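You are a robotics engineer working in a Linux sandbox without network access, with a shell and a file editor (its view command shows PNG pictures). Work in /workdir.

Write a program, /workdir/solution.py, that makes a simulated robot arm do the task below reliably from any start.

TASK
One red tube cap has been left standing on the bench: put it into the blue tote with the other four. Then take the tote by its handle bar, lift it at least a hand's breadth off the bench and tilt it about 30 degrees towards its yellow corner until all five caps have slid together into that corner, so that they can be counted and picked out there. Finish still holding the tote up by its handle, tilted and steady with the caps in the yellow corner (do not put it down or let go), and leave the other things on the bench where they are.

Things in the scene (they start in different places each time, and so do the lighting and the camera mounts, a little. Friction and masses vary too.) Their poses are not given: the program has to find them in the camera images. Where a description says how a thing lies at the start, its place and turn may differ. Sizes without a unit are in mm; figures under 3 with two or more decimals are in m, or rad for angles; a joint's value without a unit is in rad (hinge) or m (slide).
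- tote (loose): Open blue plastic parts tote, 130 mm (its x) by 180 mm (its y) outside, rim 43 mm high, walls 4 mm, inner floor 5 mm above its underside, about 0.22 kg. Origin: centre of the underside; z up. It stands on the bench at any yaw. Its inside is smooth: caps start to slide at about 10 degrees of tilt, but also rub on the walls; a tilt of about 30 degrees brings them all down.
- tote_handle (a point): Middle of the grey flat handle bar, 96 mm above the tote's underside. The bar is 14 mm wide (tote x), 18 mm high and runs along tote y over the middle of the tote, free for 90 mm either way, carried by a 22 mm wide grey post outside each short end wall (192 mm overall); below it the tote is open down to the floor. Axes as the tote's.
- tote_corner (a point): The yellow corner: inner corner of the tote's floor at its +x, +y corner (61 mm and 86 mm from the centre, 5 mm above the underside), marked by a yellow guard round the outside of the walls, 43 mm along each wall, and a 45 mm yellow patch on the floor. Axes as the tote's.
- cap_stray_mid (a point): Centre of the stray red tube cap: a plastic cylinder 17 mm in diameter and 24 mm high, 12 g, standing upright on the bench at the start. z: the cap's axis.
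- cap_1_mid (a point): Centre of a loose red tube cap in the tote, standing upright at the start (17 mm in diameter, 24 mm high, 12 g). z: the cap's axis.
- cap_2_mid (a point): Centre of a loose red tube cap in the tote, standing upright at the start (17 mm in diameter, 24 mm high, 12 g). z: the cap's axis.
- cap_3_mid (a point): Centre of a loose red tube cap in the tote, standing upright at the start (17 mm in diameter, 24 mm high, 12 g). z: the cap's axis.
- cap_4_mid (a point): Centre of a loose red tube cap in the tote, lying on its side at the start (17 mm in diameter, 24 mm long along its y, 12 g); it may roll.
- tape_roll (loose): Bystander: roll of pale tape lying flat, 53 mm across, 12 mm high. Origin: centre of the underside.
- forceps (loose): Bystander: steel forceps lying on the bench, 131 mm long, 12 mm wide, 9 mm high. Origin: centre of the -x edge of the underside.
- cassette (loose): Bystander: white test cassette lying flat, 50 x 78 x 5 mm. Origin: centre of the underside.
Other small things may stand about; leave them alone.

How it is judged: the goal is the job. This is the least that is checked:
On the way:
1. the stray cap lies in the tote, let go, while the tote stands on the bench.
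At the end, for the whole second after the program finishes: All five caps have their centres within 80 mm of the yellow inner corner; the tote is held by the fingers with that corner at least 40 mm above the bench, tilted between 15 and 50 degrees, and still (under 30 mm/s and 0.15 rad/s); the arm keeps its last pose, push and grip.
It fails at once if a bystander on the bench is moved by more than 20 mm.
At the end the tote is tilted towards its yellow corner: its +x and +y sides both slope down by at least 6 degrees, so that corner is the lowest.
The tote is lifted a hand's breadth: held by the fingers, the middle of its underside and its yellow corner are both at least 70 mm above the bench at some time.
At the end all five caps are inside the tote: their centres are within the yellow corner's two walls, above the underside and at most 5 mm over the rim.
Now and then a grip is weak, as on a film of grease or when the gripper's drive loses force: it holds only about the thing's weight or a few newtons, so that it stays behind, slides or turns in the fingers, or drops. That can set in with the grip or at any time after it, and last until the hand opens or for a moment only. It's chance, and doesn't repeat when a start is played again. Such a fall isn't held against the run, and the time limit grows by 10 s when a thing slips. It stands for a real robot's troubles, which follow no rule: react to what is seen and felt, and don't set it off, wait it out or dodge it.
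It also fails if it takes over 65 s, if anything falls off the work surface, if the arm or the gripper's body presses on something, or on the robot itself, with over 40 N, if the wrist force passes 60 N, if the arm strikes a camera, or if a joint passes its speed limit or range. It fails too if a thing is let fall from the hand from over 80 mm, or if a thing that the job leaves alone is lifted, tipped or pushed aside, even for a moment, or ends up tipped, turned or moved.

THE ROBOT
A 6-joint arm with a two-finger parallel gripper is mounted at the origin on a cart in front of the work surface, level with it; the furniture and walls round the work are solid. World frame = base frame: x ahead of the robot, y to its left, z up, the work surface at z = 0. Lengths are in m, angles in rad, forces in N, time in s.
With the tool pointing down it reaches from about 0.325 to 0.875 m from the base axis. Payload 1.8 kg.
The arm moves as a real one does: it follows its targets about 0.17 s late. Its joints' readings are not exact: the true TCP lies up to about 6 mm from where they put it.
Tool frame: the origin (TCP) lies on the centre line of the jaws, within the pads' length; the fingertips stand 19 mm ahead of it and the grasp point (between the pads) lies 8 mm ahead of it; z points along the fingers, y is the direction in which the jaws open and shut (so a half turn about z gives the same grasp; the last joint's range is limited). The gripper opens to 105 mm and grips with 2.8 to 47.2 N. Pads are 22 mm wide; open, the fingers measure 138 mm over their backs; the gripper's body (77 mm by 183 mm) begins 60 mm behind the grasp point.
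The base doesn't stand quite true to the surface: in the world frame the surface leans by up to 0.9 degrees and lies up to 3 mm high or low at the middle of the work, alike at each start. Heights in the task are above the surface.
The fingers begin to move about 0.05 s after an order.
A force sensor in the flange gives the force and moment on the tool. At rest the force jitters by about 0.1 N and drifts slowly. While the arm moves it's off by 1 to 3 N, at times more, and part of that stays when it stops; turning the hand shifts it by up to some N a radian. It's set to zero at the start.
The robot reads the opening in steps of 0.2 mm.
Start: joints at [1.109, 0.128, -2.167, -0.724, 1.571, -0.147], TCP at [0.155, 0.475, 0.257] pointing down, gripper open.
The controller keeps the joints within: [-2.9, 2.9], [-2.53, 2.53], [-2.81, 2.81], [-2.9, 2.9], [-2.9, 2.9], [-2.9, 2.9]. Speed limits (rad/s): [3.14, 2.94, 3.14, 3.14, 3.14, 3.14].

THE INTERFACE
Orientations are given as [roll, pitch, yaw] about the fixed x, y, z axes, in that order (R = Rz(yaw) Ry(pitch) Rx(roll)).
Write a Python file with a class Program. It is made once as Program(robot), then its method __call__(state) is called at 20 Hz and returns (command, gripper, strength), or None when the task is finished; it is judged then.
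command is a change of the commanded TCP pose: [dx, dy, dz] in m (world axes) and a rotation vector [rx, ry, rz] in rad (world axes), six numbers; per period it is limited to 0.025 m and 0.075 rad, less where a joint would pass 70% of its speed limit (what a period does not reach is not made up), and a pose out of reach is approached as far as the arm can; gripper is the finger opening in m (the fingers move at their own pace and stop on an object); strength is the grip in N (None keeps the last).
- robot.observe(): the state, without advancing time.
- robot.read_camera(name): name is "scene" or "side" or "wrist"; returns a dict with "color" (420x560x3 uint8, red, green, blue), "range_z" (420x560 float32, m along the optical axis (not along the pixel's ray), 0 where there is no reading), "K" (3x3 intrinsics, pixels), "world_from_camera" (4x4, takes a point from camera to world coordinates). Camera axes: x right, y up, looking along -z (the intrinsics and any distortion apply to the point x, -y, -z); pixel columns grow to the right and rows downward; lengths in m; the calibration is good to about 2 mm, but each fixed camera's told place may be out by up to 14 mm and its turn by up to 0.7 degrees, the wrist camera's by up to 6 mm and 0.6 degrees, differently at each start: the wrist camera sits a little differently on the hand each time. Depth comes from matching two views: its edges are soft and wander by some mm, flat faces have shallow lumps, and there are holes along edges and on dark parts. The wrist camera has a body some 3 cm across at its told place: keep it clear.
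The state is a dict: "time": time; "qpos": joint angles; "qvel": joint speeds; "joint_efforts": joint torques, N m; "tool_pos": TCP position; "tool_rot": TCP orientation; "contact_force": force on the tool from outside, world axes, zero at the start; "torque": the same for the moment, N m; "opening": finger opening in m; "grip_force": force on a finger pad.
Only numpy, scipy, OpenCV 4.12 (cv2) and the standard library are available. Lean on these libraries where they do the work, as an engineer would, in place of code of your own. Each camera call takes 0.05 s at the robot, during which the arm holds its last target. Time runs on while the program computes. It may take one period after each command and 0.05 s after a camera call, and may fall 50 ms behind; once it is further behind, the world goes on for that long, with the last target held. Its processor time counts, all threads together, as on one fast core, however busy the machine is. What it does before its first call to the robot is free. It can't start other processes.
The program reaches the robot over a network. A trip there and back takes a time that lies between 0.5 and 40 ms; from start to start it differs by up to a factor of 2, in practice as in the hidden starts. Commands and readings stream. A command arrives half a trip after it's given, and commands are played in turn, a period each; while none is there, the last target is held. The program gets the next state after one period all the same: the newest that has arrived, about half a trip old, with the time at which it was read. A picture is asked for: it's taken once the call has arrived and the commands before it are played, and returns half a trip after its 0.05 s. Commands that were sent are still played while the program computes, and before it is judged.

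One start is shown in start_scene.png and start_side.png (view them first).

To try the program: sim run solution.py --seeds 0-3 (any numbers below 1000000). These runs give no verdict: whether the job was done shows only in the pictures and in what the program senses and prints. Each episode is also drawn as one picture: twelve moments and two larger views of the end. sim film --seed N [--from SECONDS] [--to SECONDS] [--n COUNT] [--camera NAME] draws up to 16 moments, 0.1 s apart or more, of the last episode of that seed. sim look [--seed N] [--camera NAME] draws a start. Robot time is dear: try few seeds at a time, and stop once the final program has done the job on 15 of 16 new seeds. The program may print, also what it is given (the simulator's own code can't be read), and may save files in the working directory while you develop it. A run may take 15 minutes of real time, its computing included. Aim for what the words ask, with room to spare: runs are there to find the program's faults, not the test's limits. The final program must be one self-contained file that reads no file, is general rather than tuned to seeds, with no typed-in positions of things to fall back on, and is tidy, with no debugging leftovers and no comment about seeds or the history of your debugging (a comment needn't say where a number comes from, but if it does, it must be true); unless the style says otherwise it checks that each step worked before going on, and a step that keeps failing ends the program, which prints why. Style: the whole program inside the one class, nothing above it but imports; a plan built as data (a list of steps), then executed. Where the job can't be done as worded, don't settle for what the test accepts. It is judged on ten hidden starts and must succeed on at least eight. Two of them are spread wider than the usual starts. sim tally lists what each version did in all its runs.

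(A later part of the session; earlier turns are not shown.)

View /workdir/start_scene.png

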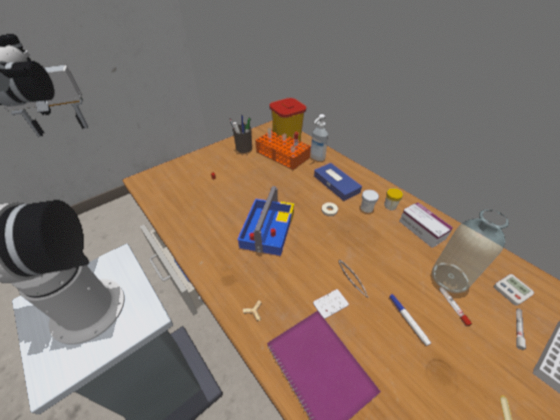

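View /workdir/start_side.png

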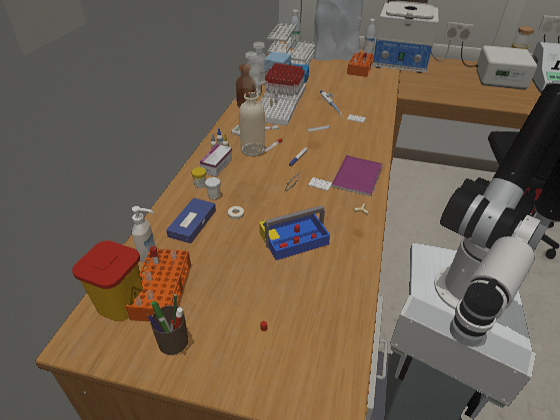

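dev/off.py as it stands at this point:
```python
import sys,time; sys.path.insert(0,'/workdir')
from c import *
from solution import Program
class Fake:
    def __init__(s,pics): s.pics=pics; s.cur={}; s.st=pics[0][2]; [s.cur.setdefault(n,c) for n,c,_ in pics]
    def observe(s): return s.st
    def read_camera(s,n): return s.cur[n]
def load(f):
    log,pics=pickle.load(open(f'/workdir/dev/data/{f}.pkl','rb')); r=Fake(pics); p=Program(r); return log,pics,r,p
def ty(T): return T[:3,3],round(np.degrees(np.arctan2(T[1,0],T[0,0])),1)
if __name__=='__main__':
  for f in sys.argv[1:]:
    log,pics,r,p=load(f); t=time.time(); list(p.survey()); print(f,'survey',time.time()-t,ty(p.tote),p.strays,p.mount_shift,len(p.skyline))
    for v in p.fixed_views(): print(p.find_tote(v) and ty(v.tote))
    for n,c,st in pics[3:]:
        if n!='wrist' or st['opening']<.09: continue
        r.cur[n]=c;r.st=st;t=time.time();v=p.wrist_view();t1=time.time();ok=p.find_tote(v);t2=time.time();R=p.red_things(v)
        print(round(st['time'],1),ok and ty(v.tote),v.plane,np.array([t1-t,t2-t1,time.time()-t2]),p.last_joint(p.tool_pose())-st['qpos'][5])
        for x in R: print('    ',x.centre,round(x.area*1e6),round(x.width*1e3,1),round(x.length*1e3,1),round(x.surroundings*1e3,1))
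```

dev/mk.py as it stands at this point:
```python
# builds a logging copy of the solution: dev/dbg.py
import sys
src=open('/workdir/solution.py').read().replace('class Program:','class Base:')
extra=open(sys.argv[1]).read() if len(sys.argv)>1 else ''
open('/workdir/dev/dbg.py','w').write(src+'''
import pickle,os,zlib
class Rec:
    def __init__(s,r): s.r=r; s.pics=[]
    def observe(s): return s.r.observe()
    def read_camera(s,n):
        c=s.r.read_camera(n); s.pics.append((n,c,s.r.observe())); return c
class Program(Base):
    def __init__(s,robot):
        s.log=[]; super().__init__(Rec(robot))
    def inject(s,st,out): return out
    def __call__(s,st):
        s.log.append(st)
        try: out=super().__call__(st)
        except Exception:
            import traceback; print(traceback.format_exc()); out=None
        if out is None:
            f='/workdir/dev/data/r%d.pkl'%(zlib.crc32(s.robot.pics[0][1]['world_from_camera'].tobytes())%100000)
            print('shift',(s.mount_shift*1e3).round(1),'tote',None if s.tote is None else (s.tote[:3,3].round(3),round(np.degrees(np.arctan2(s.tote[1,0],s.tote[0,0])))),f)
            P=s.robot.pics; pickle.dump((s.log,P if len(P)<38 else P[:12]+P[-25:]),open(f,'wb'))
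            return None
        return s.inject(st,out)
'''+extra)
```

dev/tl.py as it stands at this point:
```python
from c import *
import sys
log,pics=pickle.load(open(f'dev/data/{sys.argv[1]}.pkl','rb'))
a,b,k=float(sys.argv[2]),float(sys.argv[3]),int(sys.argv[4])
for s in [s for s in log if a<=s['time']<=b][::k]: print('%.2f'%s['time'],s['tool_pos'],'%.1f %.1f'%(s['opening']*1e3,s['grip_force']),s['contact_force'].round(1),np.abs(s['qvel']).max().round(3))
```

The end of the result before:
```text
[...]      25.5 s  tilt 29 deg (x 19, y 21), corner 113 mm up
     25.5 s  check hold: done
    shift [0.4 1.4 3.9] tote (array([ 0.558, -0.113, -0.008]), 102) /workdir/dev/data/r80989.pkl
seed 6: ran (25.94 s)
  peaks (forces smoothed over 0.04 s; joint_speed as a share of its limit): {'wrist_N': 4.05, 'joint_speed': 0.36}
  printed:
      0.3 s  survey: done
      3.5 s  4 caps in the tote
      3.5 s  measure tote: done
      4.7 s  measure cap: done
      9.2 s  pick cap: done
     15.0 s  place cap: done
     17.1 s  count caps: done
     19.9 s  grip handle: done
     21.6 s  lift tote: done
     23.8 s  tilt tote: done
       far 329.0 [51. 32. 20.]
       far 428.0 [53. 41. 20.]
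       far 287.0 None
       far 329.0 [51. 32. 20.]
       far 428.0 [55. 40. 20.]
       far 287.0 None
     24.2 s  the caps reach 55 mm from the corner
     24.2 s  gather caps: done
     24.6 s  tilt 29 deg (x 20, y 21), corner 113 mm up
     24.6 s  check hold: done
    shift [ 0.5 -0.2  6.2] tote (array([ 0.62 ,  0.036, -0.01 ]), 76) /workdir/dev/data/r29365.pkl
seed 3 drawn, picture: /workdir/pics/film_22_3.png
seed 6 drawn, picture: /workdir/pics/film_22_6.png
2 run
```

```bash
cd /workdir; cat > dev/sweep.py <<'E'
from off import *
from types import SimpleNamespace as NS
log,pics,r,p=load('r29365'); list(p.survey())
p.skyline=p.skyline[~p.on_tote(p.skyline,.05)]; p.around_tote=np.empty((0,3)); p.contents=[]; p.cap=NS(below_tcp=.028)
for x in (.38,.42,.47,.55,.63,.68):
  for y in (-.25,0,.25):
    bad=[];rev=0;up=0;shift=0;tm=0
    for yaw in range(0,360,15):
        p.tote=p.make_pose([x,y,-.007],Ro.from_euler('z',yaw,degrees=True))
        try:
            st='bar'; g=p.bar_pose(p.BAR_GRASP); v=p.bar_pose([0,0,.22]); assert p.reachable(v); p.target=g
            rev+=(np.linalg.inv(p.tote)@g)[1,0]<0
            st='rel'; rel=p.clearest(p.cap_releases(),p.around_tote,.027,'t',.007); up+=rel[2,2]<-.99
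            p.held=NS(pose=np.linalg.inv(g)@p.tote); p.target=p.at_height(g,g[2,3]+.105)
            for h in (48,-12,48,102,48):
                st='tilt%d'%h; t=time.time(); T=p.tilted_pose(np.radians(h)); tm=max(tm,time.time()-t)
                if h==48: shift=max(shift,np.linalg.norm(T[:2,3]-g[:2,3]))
                for q in p.interpolate(p.target,T,np.linspace(0,1,8)):
                    _,sp,l=p.arm_posture(q); assert np.linalg.norm(sp)>.14 and abs(l)<2.89
                p.target=T
        except (p.Failed,AssertionError) as e: bad.append((yaw,st))
    print(x,y,'rev',rev,'upright',up,'shift %.2f t %.2f'%(shift,tm),bad)
E
python3 dev/sweep.py | grep -v ' s  '
cat > dev/inj.py <<'E'
    def say(s,t):
        super().say(t)
        if t.endswith('done'): s.__dict__.setdefault('marks',{}).setdefault(t.split(':')[0],s.state['time'])
        s.GATHERED=0.03 if 'tilt tote: done' in t and s.failures else 0.076
        if 'reach' in t and s.failures and not s.__dict__.get('once'): s.once=1; s.GATHERED=0.03
    def inject(s,st,out):
        m=s.__dict__.get('marks',{}); t=st['time']
        if 'lift tote' in m and t-m['lift tote']>1.8 and not s.__dict__.get('over'):
            if out[1]>0.02: s.over=1
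            return out[0],out[1],2.8
        return out
E
python3 dev/mk.py dev/inj.py; sim run dev/dbg.py --seeds 2,8
```

```text
0.38 -0.25 rev 3 upright 0 shift 0.00 t 0.01 []
0.38 0 rev 2 upright 0 shift 0.09 t 0.15 []
0.38 0.25 rev 2 upright 0 shift 0.00 t 0.01 []
0.42 -0.25 rev 2 upright 0 shift 0.00 t 0.01 []
0.42 0 rev 2 upright 0 shift 0.06 t 0.04 []
0.42 0.25 rev 2 upright 0 shift 0.00 t 0.01 []
0.47 -0.25 rev 2 upright 0 shift 0.00 t 0.01 []
0.47 0 rev 2 upright 0 shift 0.00 t 0.01 []
0.47 0.25 rev 2 upright 0 shift 0.00 t 0.02 []
0.55 -0.25 rev 3 upright 0 shift 0.00 t 0.01 []
0.55 0 rev 2 upright 0 shift 0.00 t 0.01 []
0.55 0.25 rev 3 upright 0 shift 0.00 t 0.01 []
0.63 -0.25 rev 3 upright 0 shift 0.00 t 0.01 []
0.63 0 rev 2 upright 0 shift 0.00 t 0.01 []
0.63 0.25 rev 3 upright 0 shift 0.00 t 0.01 []
0.68 -0.25 rev 2 upright 0 shift 0.03 t 0.01 []
0.68 0 rev 2 upright 0 shift 0.00 t 0.01 []
0.68 0.25 rev 3 upright 0 shift 0.03 t 0.02 []
seed 2: ran (40.23 s, 0.11 s of it while the program computed)
  peaks (forces smoothed over 0.04 s; joint_speed as a share of its limit): {'wrist_N': 5.59, 'joint_speed': 0.48}
  printed:
      0.3 s  survey: done
      2.5 s  4 caps in the tote
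      2.5 s  measure tote: done
      4.4 s  measure cap: done
      8.9 s  pick cap: done
     14.5 s  place cap: done
     16.7 s  count caps: done
     19.4 s  grip handle: done
     21.2 s  lift tote: done
     23.0 s  tilt tote: the grip has lost its force
     27.2 s  count caps: done
     30.0 s  grip handle: done
     31.7 s  lift tote: done
     33.9 s  tilt tote: done
     34.2 s  the caps reach 57 mm from the corner
     34.2 s  a cap hangs back 59 mm from the corner
     38.5 s  the caps reach 57 mm from the corner
     38.5 s  gather caps: done
     38.9 s  tilt 30 deg (x 18, y 23), corner 113 mm up
     38.9 s  check hold: done
    shift [5.2 1.  0.3] tote (array([ 0.48 ,  0.227, -0.009]), -97) /workdir/dev/data/r75417.pkl
seed 8: ran (41.09 s)
  peaks (forces smoothed over 0.04 s; joint_speed as a share of its limit): {'wrist_N': 6.22, 'joint_speed': 0.6}
  printed:
      0.2 s  survey: done
      2.7 s  4 caps in the tote
      2.7 s  measure tote: done
      4.7 s  measure cap: done
      9.3 s  pick cap: done
     15.4 s  place cap: done
     17.6 s  count caps: done
     20.3 s  grip handle: done
     22.1 s  lift tote: done
     23.9 s  tilt tote: the grip has lost its force
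     28.1 s  count caps: done
     30.9 s  grip handle: done
     32.6 s  lift tote: done
     34.8 s  tilt tote: done
     35.1 s  the caps reach 51 mm from the corner
     35.1 s  a cap hangs back 53 mm from the corner
     39.4 s  the caps reach 51 mm from the corner
     39.4 s  gather caps: done
     39.8 s  tilt 30 deg (x 20, y 22), corner 114 mm up
     39.8 s  check hold: done
    shift [2.8 4.1 1.3] tote (array([ 0.456,  0.16 , -0.008]), 11) /workdir/dev/data/r20525.pkl
seed 2 drawn, picture: /workdir/pics/film_24_2.png
seed 8 drawn, picture: /workdir/pics/film_24_8.png
2 run
```

```bash
cd /workdir; python3 dev/tl.py r20525 23.5 27 2; sim film --seed 8 --from 23.5 --to 39.5 --n 16 --camera wrist; sed -n 1,330p solution.py
```

View /workdir/pics/film_24_8.png

```text
23.57 [0.4599 0.1423 0.2324] 13.5 42.0 [ 3.5 -0.  -0.1] 0.434
23.67 [0.4597 0.1422 0.2349] 13.5 42.0 [ 3.3  0.7 -0.5] 0.443
23.77 [0.4595 0.1421 0.2372] 13.5 42.0 [ 3.9  0.4 -0.8] 0.416
23.87 [0.4596 0.1422 0.2394] 13.5 42.0 [ 3.4  0.2 -0.8] 0.34
24.02 [0.4594 0.143  0.2409] 14.3 2.9 [ 4.1  0.2 -0.3] 0.139
24.12 [0.4589 0.1444 0.2391] 14.1 2.8 [ 3.4  0.7 -0.9] 0.036
24.22 [0.4613 0.1472 0.2355] 14.1 2.8 [4.4 0.3 0.8] 0.801
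24.32 [0.461  0.1509 0.2235] 14.1 2.8 [3.5 0.5 0.6] 1.31
24.42 [0.4614 0.1519 0.2062] 14.1 2.8 [ 2.9  1.1 -0. ] 1.7
24.52 [0.4621 0.152  0.1857] 14.1 2.8 [ 3.7 -0.4 -0.5] 1.882
24.62 [0.4624 0.1517 0.1643] 14.1 2.8 [ 4.6  0.1 -1.8] 1.834
24.72 [0.4619 0.1511 0.1446] 14.1 2.8 [ 3.5 -0.6 -3.5] 1.5
24.82 [0.4606 0.1502 0.1293] 14.1 2.8 [ 2.6 -1.4 -2.4] 0.895
24.92 [0.4595 0.1496 0.1217] 14.1 2.8 [ 2.6 -1.2 -3.3] 0.346
25.07 [0.4601 0.1497 0.1218] 14.1 2.8 [ 3.1 -0.5 -2.5] 0.11
25.17 [0.4599 0.1489 0.122 ] 14.1 2.8 [ 2.9 -0.8 -2.4] 0.1
25.27 [0.4598 0.1482 0.1198] 14.1 2.8 [ 3.1 -0.1 -2.2] 0.134
25.37 [0.4594 0.1478 0.115 ] 14.1 2.8 [ 3.2 -1.  -2.1] 0.179
25.47 [0.4594 0.1476 0.1093] 14.1 2.8 [ 3.5 -2.   1.7] 0.233
25.57 [0.4595 0.1477 0.1033] 14.1 2.8 [ 3.2 -2.3 -0.5] 0.203
25.67 [0.4592 0.1476 0.0972] 14.1 2.8 [ 3.3 -1.3 -0.5] 0.197
25.77 [0.4591 0.1478 0.0918] 14.1 2.8 [ 3.3 -1.5 -1.4] 0.165
25.87 [0.4592 0.1478 0.0878] 14.1 2.8 [ 3.1 -1.8 -0.7] 0.113
25.97 [0.4594 0.1478 0.0859] 14.1 2.8 [-0.8 -1.4  5.5] 0.047
26.07 [0.4596 0.1479 0.0855] 14.1 2.8 [-0.3 -1.6  4.3] 0.012
26.17 [0.4597 0.1479 0.0856] 18.1 0.0 [ 2.5 -0.7  0.4] 0.005
26.27 [0.4597 0.1479 0.0856] 34.6 0.0 [ 3.1 -0.8  0.3] 0.003
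26.37 [0.4598 0.1479 0.0856] 47.8 0.0 [ 3.  -0.7  0.1] 0.005
26.47 [0.4598 0.1479 0.0856] 49.6 0.0 [ 2.8 -0.9  0.5] 0.006
26.57 [0.4596 0.1479 0.0851] 50.0 0.0 [ 2.9 -0.7  0.2] 0.012
26.67 [0.4595 0.1478 0.0849] 50.0 0.0 [ 2.8 -0.7  0.4] 0.003
26.77 [0.4595 0.1478 0.0849] 50.0 0.0 [ 2.7 -0.9 -0.2] 0.006
26.87 [0.4592 0.1478 0.0853] 50.0 0.0 [ 3.5 -0.4  0.4] 0.194
26.97 [0.4568 0.1474 0.0905] 50.0 0.0 [ 2.7 -1.  -1.4] 0.448
picture: /workdir/pics/part_4_8.png
from types import SimpleNamespace

import cv2
import numpy as np
from scipy.optimize import least_squares
from scipy.spatial.transform import Rotation


class Program:
    """Put the stray cap into the tote, then lift the tote and tilt it towards its yellow corner.

    The fixed cameras tell roughly where things are; the wrist camera, calibrated on the
    fingers, tells exactly. Poses are 4x4 matrices, lengths are in m and angles in rad.
    Each step of the plan is a generator of commands that raises Failed if it did not work.
    """

    class Failed(Exception):
        """A step did not work; the message says why."""

    PERIOD = 0.05
    MAX_FAILURES = 5                    # of any one step

    # Arm: shoulder height, side offset, wrist link, wrist to TCP, usable shoulder-wrist span.
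    SHOULDER, SIDE_OFFSET, WRIST_LINK, HAND_LENGTH = 0.277, 0.0731, 0.2038, 0.1972
    SPAN = (0.155, 0.69)
    LAST_JOINT_LIMIT = 2.83

    # Hand, in the tool frame.
    FULL_OPENING = 0.105
    FINGERTIP = 0.019
    FINGER_THICKNESS = 0.0165
    FINGER_FRONT = 0.0113               # x of the finger faces turned to the wrist camera
    PAD_BACK = -0.0255                  # z of the pads' rear ends
    CAMERA_AHEAD = 0.0745               # x of the wrist camera

    # Tote, in its own frame; the boxes (centre, half size) are mirrored in x and y.
    TOTE_BOXES = np.array([
        [[0, 0, 0.0025], [0.065, 0.090, 0.0025]],        # floor
        [[0.063, 0, 0.0215], [0.002, 0.090, 0.0215]],    # long wall
        [[0, 0.088, 0.0215], [0.065, 0.002, 0.0215]],    # short wall
        [[0, 0.093, 0.0525], [0.011, 0.003, 0.0525]],    # post
        [[0, 0, 0.096], [0.007, 0.096, 0.009]]])         # handle bar
    CORNER = np.array([0.061, 0.086, 0.005])
    BAR_WIDTH = 0.014
    BAR_GRASP = np.array([0, -0.012, 0.093])    # the tilted load hangs below this point

    CAP_RADIUS, CAP_HEIGHT, CAP_COUNT = 0.0085, 0.024, 5
    CAP_OPENING, CAP_GRIP = 0.040, 15.0
    BAR_OPENING, BAR_GRIP = 0.050, 42.0

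    TRAVEL_HEIGHT = 0.185
    TOTE_VIEW_HEIGHT = 0.22
    LIFT = 0.105                        # of the tote's lowest point
    TILT = np.radians(30)
    TILT_HEADING = np.radians(48)       # downhill direction, from the tote's x axis
    GATHERED = 0.076                    # all of every cap is this close to the corner

    def __init__(self, robot):
        self.robot = robot
        self.state = robot.observe()
        self.target = self.tool_pose()
        self.opening, self.strength = self.FULL_OPENING, self.CAP_GRIP
        self.mount = None               # told pose of the wrist camera on the hand
        self.mount_shift = np.zeros(3)  # correction of its place
        self.skyline = None             # points of all that stood on the bench at the start
        self.nearby = None              # the same in finer detail, from the last wrist view
        self.around_tote = None         # and from the last wrist view of the tote
        self.contents = []              # red things in the tote
        self.tote = None                # pose of the tote standing on the bench
        self.strays = []                # rough places of caps that may be on the bench
        self.red_at_start = []
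        self.other_red = []             # those of them that were not the stray cap
        self.cap = None
        self.held = None                # how the tote sits in the hand, while it does
        self.failures = {}
        self.commands = self.execute(self.plan())

    def __call__(self, state):
        self.state = state
        return next(self.commands, None)

    # ------------------------------------------------------------------ plan

    def plan(self):
        """Steps as (name, action, what to do if it fails, step to go on from after that)."""
        return [
            ("survey", self.survey, self.pause, "survey"),
            ("measure tote", self.measure_tote, self.find_tote_again, "measure tote"),
            ("measure cap", self.measure_cap, self.pause, "count caps"),
            ("pick cap", self.pick_cap, self.back_off, "count caps"),
            ("place cap", self.place_cap, self.back_off, "count caps"),
            ("count caps", self.count_caps, self.find_strays_again, "measure cap"),
            ("grip handle", self.grip_handle, self.set_tote_down, "count caps"),
            ("lift tote", self.lift_tote, self.set_tote_down, "count caps"),
            ("tilt tote", self.tilt_tote, self.set_tote_down, "count caps"),
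            ("gather caps", self.gather_caps, self.set_tote_down, "count caps"),
            ("check hold", self.check_hold, self.set_tote_down, "count caps"),
        ]

    def execute(self, plan):
        names = [step[0] for step in plan]
        index = 0
        while index < len(plan):
            name, action, recovery, resume = plan[index]
            try:
                yield from action()
                self.say(f"{name}: done")
                index += 1
                continue
            except self.Failed as why:
                self.say(f"{name}: {why}")
            self.failures[name] = self.failures.get(name, 0) + 1
            yield from self.try_to(recovery())
            if self.failures[name] >= self.MAX_FAILURES:
                self.say(f"giving up: '{name}' failed {self.failures[name]} times")
                return
            index = names.index(resume)

    def try_to(self, commands):
        """Run part of a recovery, which goes on even if that part fails."""
        try:
            yield from commands
        except self.Failed as why:
            self.say(f"while recovering: {why}")

    def say(self, text):
        print(f"{self.state['time']:5.1f} s  {text}")

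    # ------------------------------------------------------------------ steps

    def survey(self):
        """Find the tote and the stray cap roughly, and calibrate the wrist camera."""
        views = self.fixed_views()
        self.tote = self.best_tote(views)
        self.red_at_start = self.stray_caps(views)
        self.strays = list(self.red_at_start)
        if not self.strays:
            raise self.Failed("no red cap seen on the bench")
        points = np.vstack([self.obstacles(view, 0.03) for view in views])
        off_arm = self.distance_to_segment(points, np.zeros(3), self.target[:3, 3]) > 0.16
        self.skyline = points[off_arm & (points[:, 2] < 0.35)]
        self.calibrate_wrist_camera()
        yield from self.pause(0.05)

    def measure_tote(self):
        yield from self.look_into_tote(either_way=True)
        self.say(f"{self.caps_in_tote()} caps in the tote")

    def measure_cap(self):
        """Look straight down on the most likely stray cap until it is seen to keep still."""
        if not self.strays:
            raise self.Failed("no red cap seen on the bench")
        rough = self.strays.pop(0)
        earlier = None
        for _ in range(5):
            yield from self.look_down_on(rough)
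            view = self.wrist_view()
            caps = [cap for cap in self.red_things(view)
                    if self.is_stray(cap) and 0.013 < cap.width < 0.024 and cap.length < 0.033]
            cap = min(caps, key=lambda c: np.linalg.norm(c.centre - rough), default=None)
            if cap is None or np.linalg.norm(cap.centre - rough) > 0.12:
                raise self.Failed("what was taken for a cap is not one, or is gone")
            overhead = np.linalg.norm(cap.centre[:2] - view.eye[:2]) < 0.045
            still = earlier is not None and np.linalg.norm(cap.centre - earlier) < 0.002
            if overhead and (still or not cap.lying):
                break
            rough = earlier = cap.centre
            yield from self.pause(0.3)
        else:
            raise self.Failed("the cap keeps rolling")
        if self.cap is None:
            self.other_red = [p for p in self.red_at_start if np.linalg.norm(p - cap.centre) > 0.06]
        self.cap = cap
        points = self.obstacles(view, 0.005)
        self.nearby = points[np.linalg.norm(points[:, :2] - cap.centre[:2], axis=1) > 0.019]

    def pick_cap(self):
        cap = self.cap
        grasp = self.clearest(self.cap_grasps(cap), self.nearby, self.CAP_OPENING, "the cap",
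                              ample=0.012)
        cap.grasp, cap.below_tcp = grasp, grasp[2, 3] - cap.bench
        self.opening = self.CAP_OPENING
        yield from self.travel(grasp)
        yield from self.descend(grasp)
        yield from self.grip(0.0, self.CAP_GRIP)
        self.feel_cap()
        yield from self.rise(watch=self.feel_cap)

    def place_cap(self):
        release_opening = self.state["opening"] + 0.010
        cap_tops = [thing.outline + [0, 0, self.CORNER[2] + self.CAP_HEIGHT / 2] for thing in self.contents]
        release = self.clearest(self.cap_releases(), np.vstack([self.around_tote] + cap_tops),
                                release_opening, "the tote", ample=0.007)
        yield from self.travel(release, watch=self.feel_cap)
        yield from self.descend(release, watch=self.feel_cap)
        yield from self.grip(release_opening, self.CAP_GRIP)
        yield from self.rise()

    def count_caps(self):
        """Check that all five caps are in the tote, looking round the handle bar if need be."""
        for aside in (0.0, 0.04, -0.04):
            view = yield from self.look_into_tote(aside)
            count = self.caps_in_tote()
            if count >= self.CAP_COUNT:
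                return
            if self.stray_caps([view] + self.fixed_views()):
                break
        raise self.Failed(f"only {count} caps seen in the tote")

    def grip_handle(self):
        grasp = self.bar_pose(self.BAR_GRASP)
        self.opening = self.BAR_OPENING
        yield from self.travel(grasp)
        yield from self.descend(grasp)
        yield from self.grip(0.0, self.BAR_GRIP)
        self.feel_bar()
        view = self.view("wrist", in_tool_frame=True)
        in_hand = self.fit_tote(view, np.linalg.inv(self.tool_pose()) @ self.tote)
        if in_hand is None:
            raise self.Failed("the tote is not seen under the hand")
        self.tote = self.target @ in_hand
        plain = cv2.erode((view.blue | view.yellow).astype(np.uint8), np.ones((9, 9))) > 0
        pixels = plain & view.solid
        self.held = SimpleNamespace(pose=in_hand, pixels=pixels, depth=view.depth[pixels],
                                    checked=self.state["time"])

    def lift_tote(self):
        lifted = self.at_height(self.target, self.target[2, 3] + self.LIFT)
        yield from self.move(lifted, speed=0.08, watch=self.watch_tote)
        yield from self.settle(watch=self.watch_tote)
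        self.see_tote_held()

    def tilt_tote(self):
        yield from self.tip_towards(self.TILT_HEADING)

    def gather_caps(self):
        """Rock the tote across any caps that hang back along a wall, until all are down."""
        for _ in range(3):
            straggler = yield from self.wait_for_caps()
            if straggler is None:
                return
            behind = self.CORNER - straggler
            self.say(f"a cap hangs back {np.linalg.norm(behind) * 1000:.0f} mm from the corner")
            yield from self.tip_towards(np.radians(-12 if behind[0] > behind[1] else 102))
            yield from self.tip_towards(self.TILT_HEADING)
        if (yield from self.wait_for_caps()) is not None:
            raise self.Failed("the caps do not gather in the corner")

    def check_hold(self):
        """Check that the tote is steady, up and tilted, and that no cap has jumped out."""
        strays = self.stray_caps(self.fixed_views())
        if any(np.linalg.norm(place - self.tote[:3, 3]) < 0.3 for place in strays):
            raise self.Failed("a cap lies on the bench")
        yield from self.pause(0.2, watch=self.feel_bar)
        view = self.see_tote_held()
        in_hand = self.fit_tote(view, self.held.pose)
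        if in_hand is None:
            raise self.Failed("the tote is not seen under the hand")
        tote = self.tool_pose() @ in_hand
        tilt = np.degrees(np.arccos(tote[2, 2]))
        slopes = np.degrees(np.arcsin(-tote[2, :2]))
        height = self.apply(tote, self.CORNER)[2] - self.tote[2, 3]
        self.say(f"tilt {tilt:.0f} deg (x {slopes[0]:.0f}, y {slopes[1]:.0f}), "
                 f"corner {height * 1000:.0f} mm up")
        if abs(tilt - np.degrees(self.TILT)) > 7 or slopes.min() < 12 or height < 0.08:
            raise self.Failed("the tote is not held as it should be")

    # ------------------------------------------------------------------ recoveries

    def find_tote_again(self):
        self.tote = self.best_tote(self.fixed_views())
        yield from self.pause(0.05)

    def find_strays_again(self):
        if not self.strays or self.cap is not None:
            self.strays = self.stray_caps([self.wrist_view()] + self.fixed_views())
        yield from self.pause(0.05)

    def back_off(self):
        """Let go and rise; a cap still held high is first put back where it came from."""
        if self.state["grip_force"] > 1 and self.state["opening"] > 0.006 and self.target[2, 3] > 0.07:
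            yield from self.travel(self.cap.grasp)
            yield from self.try_to(self.descend(self.cap.grasp))
        yield from self.grip(max(self.opening, self.state["opening"] + 0.016), self.CAP_GRIP)
        yield from self.rise()

    def set_tote_down(self):
        """Stand the tote where it stood, if it is still in the fingers; let go and rise."""
        if self.held is not None:
            yield from self.try_to(self.lower_tote())
        self.held = None
        yield from self.grip(self.BAR_OPENING, self.BAR_GRIP)
        yield from self.rise()

    def lower_tote(self):
        """Level the tote and lower it, allowing for how it has slid or turned in the fingers."""
        def feel_bar_present():
            if self.state["opening"] < self.BAR_WIDTH / 2:
                raise self.Failed("the tote has left the fingers")

        def standing_pose(rotation=None):
            in_hand = self.fit_tote(self.view("wrist", in_tool_frame=True), self.held.pose)
            if in_hand is not None:
                self.held.pose = in_hand
            if rotation is None:
                yaw, lean = self.yaw_and_lean(self.tote @ np.linalg.inv(self.held.pose))
                lean *= min(1, 0.3 / (np.linalg.norm(lean) + 1e-9))
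                rotation = self.hand_pose(np.zeros(3), yaw, lean)[:3, :3]
            bar_in_hand = self.apply(self.held.pose, self.BAR_GRASP)
            position = self.apply(self.tote, self.BAR_GRASP) - rotation @ bar_in_hand
            return self.make_pose(position, Rotation.from_matrix(rotation))

        feel_bar_present()
        standing = standing_pose()
        above = self.at_height(standing, standing[2, 3] + 0.035)
        if self.target[2, 3] > above[2, 3]:
            if np.linalg.norm(above[:2, 3] - self.target[:2, 3]) > 0.04:
                over = self.at_height(above, max(self.target[2, 3] - 0.045, above[2, 3]))
                yield from self.move(over, speed=0.15, turn_rate=0.7, watch=feel_bar_present)
            yield from self.move(above, speed=0.15, turn_rate=0.7, watch=feel_bar_present)
            yield from self.pause(0.15, watch=feel_bar_present)
            standing = standing_pose(standing[:3, :3])
        yield from self.move(standing, speed=0.04, watch=feel_bar_present, guarded=True)
        yield from self.pause(0.2)

    # ------------------------------------------------------------------ parts of steps

    def look_down_on(self, point):
        """Bring the wrist camera over a point, turning the hand as little as possible."""
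        yaw = self.yaw_and_lean(self.target)[0]
```

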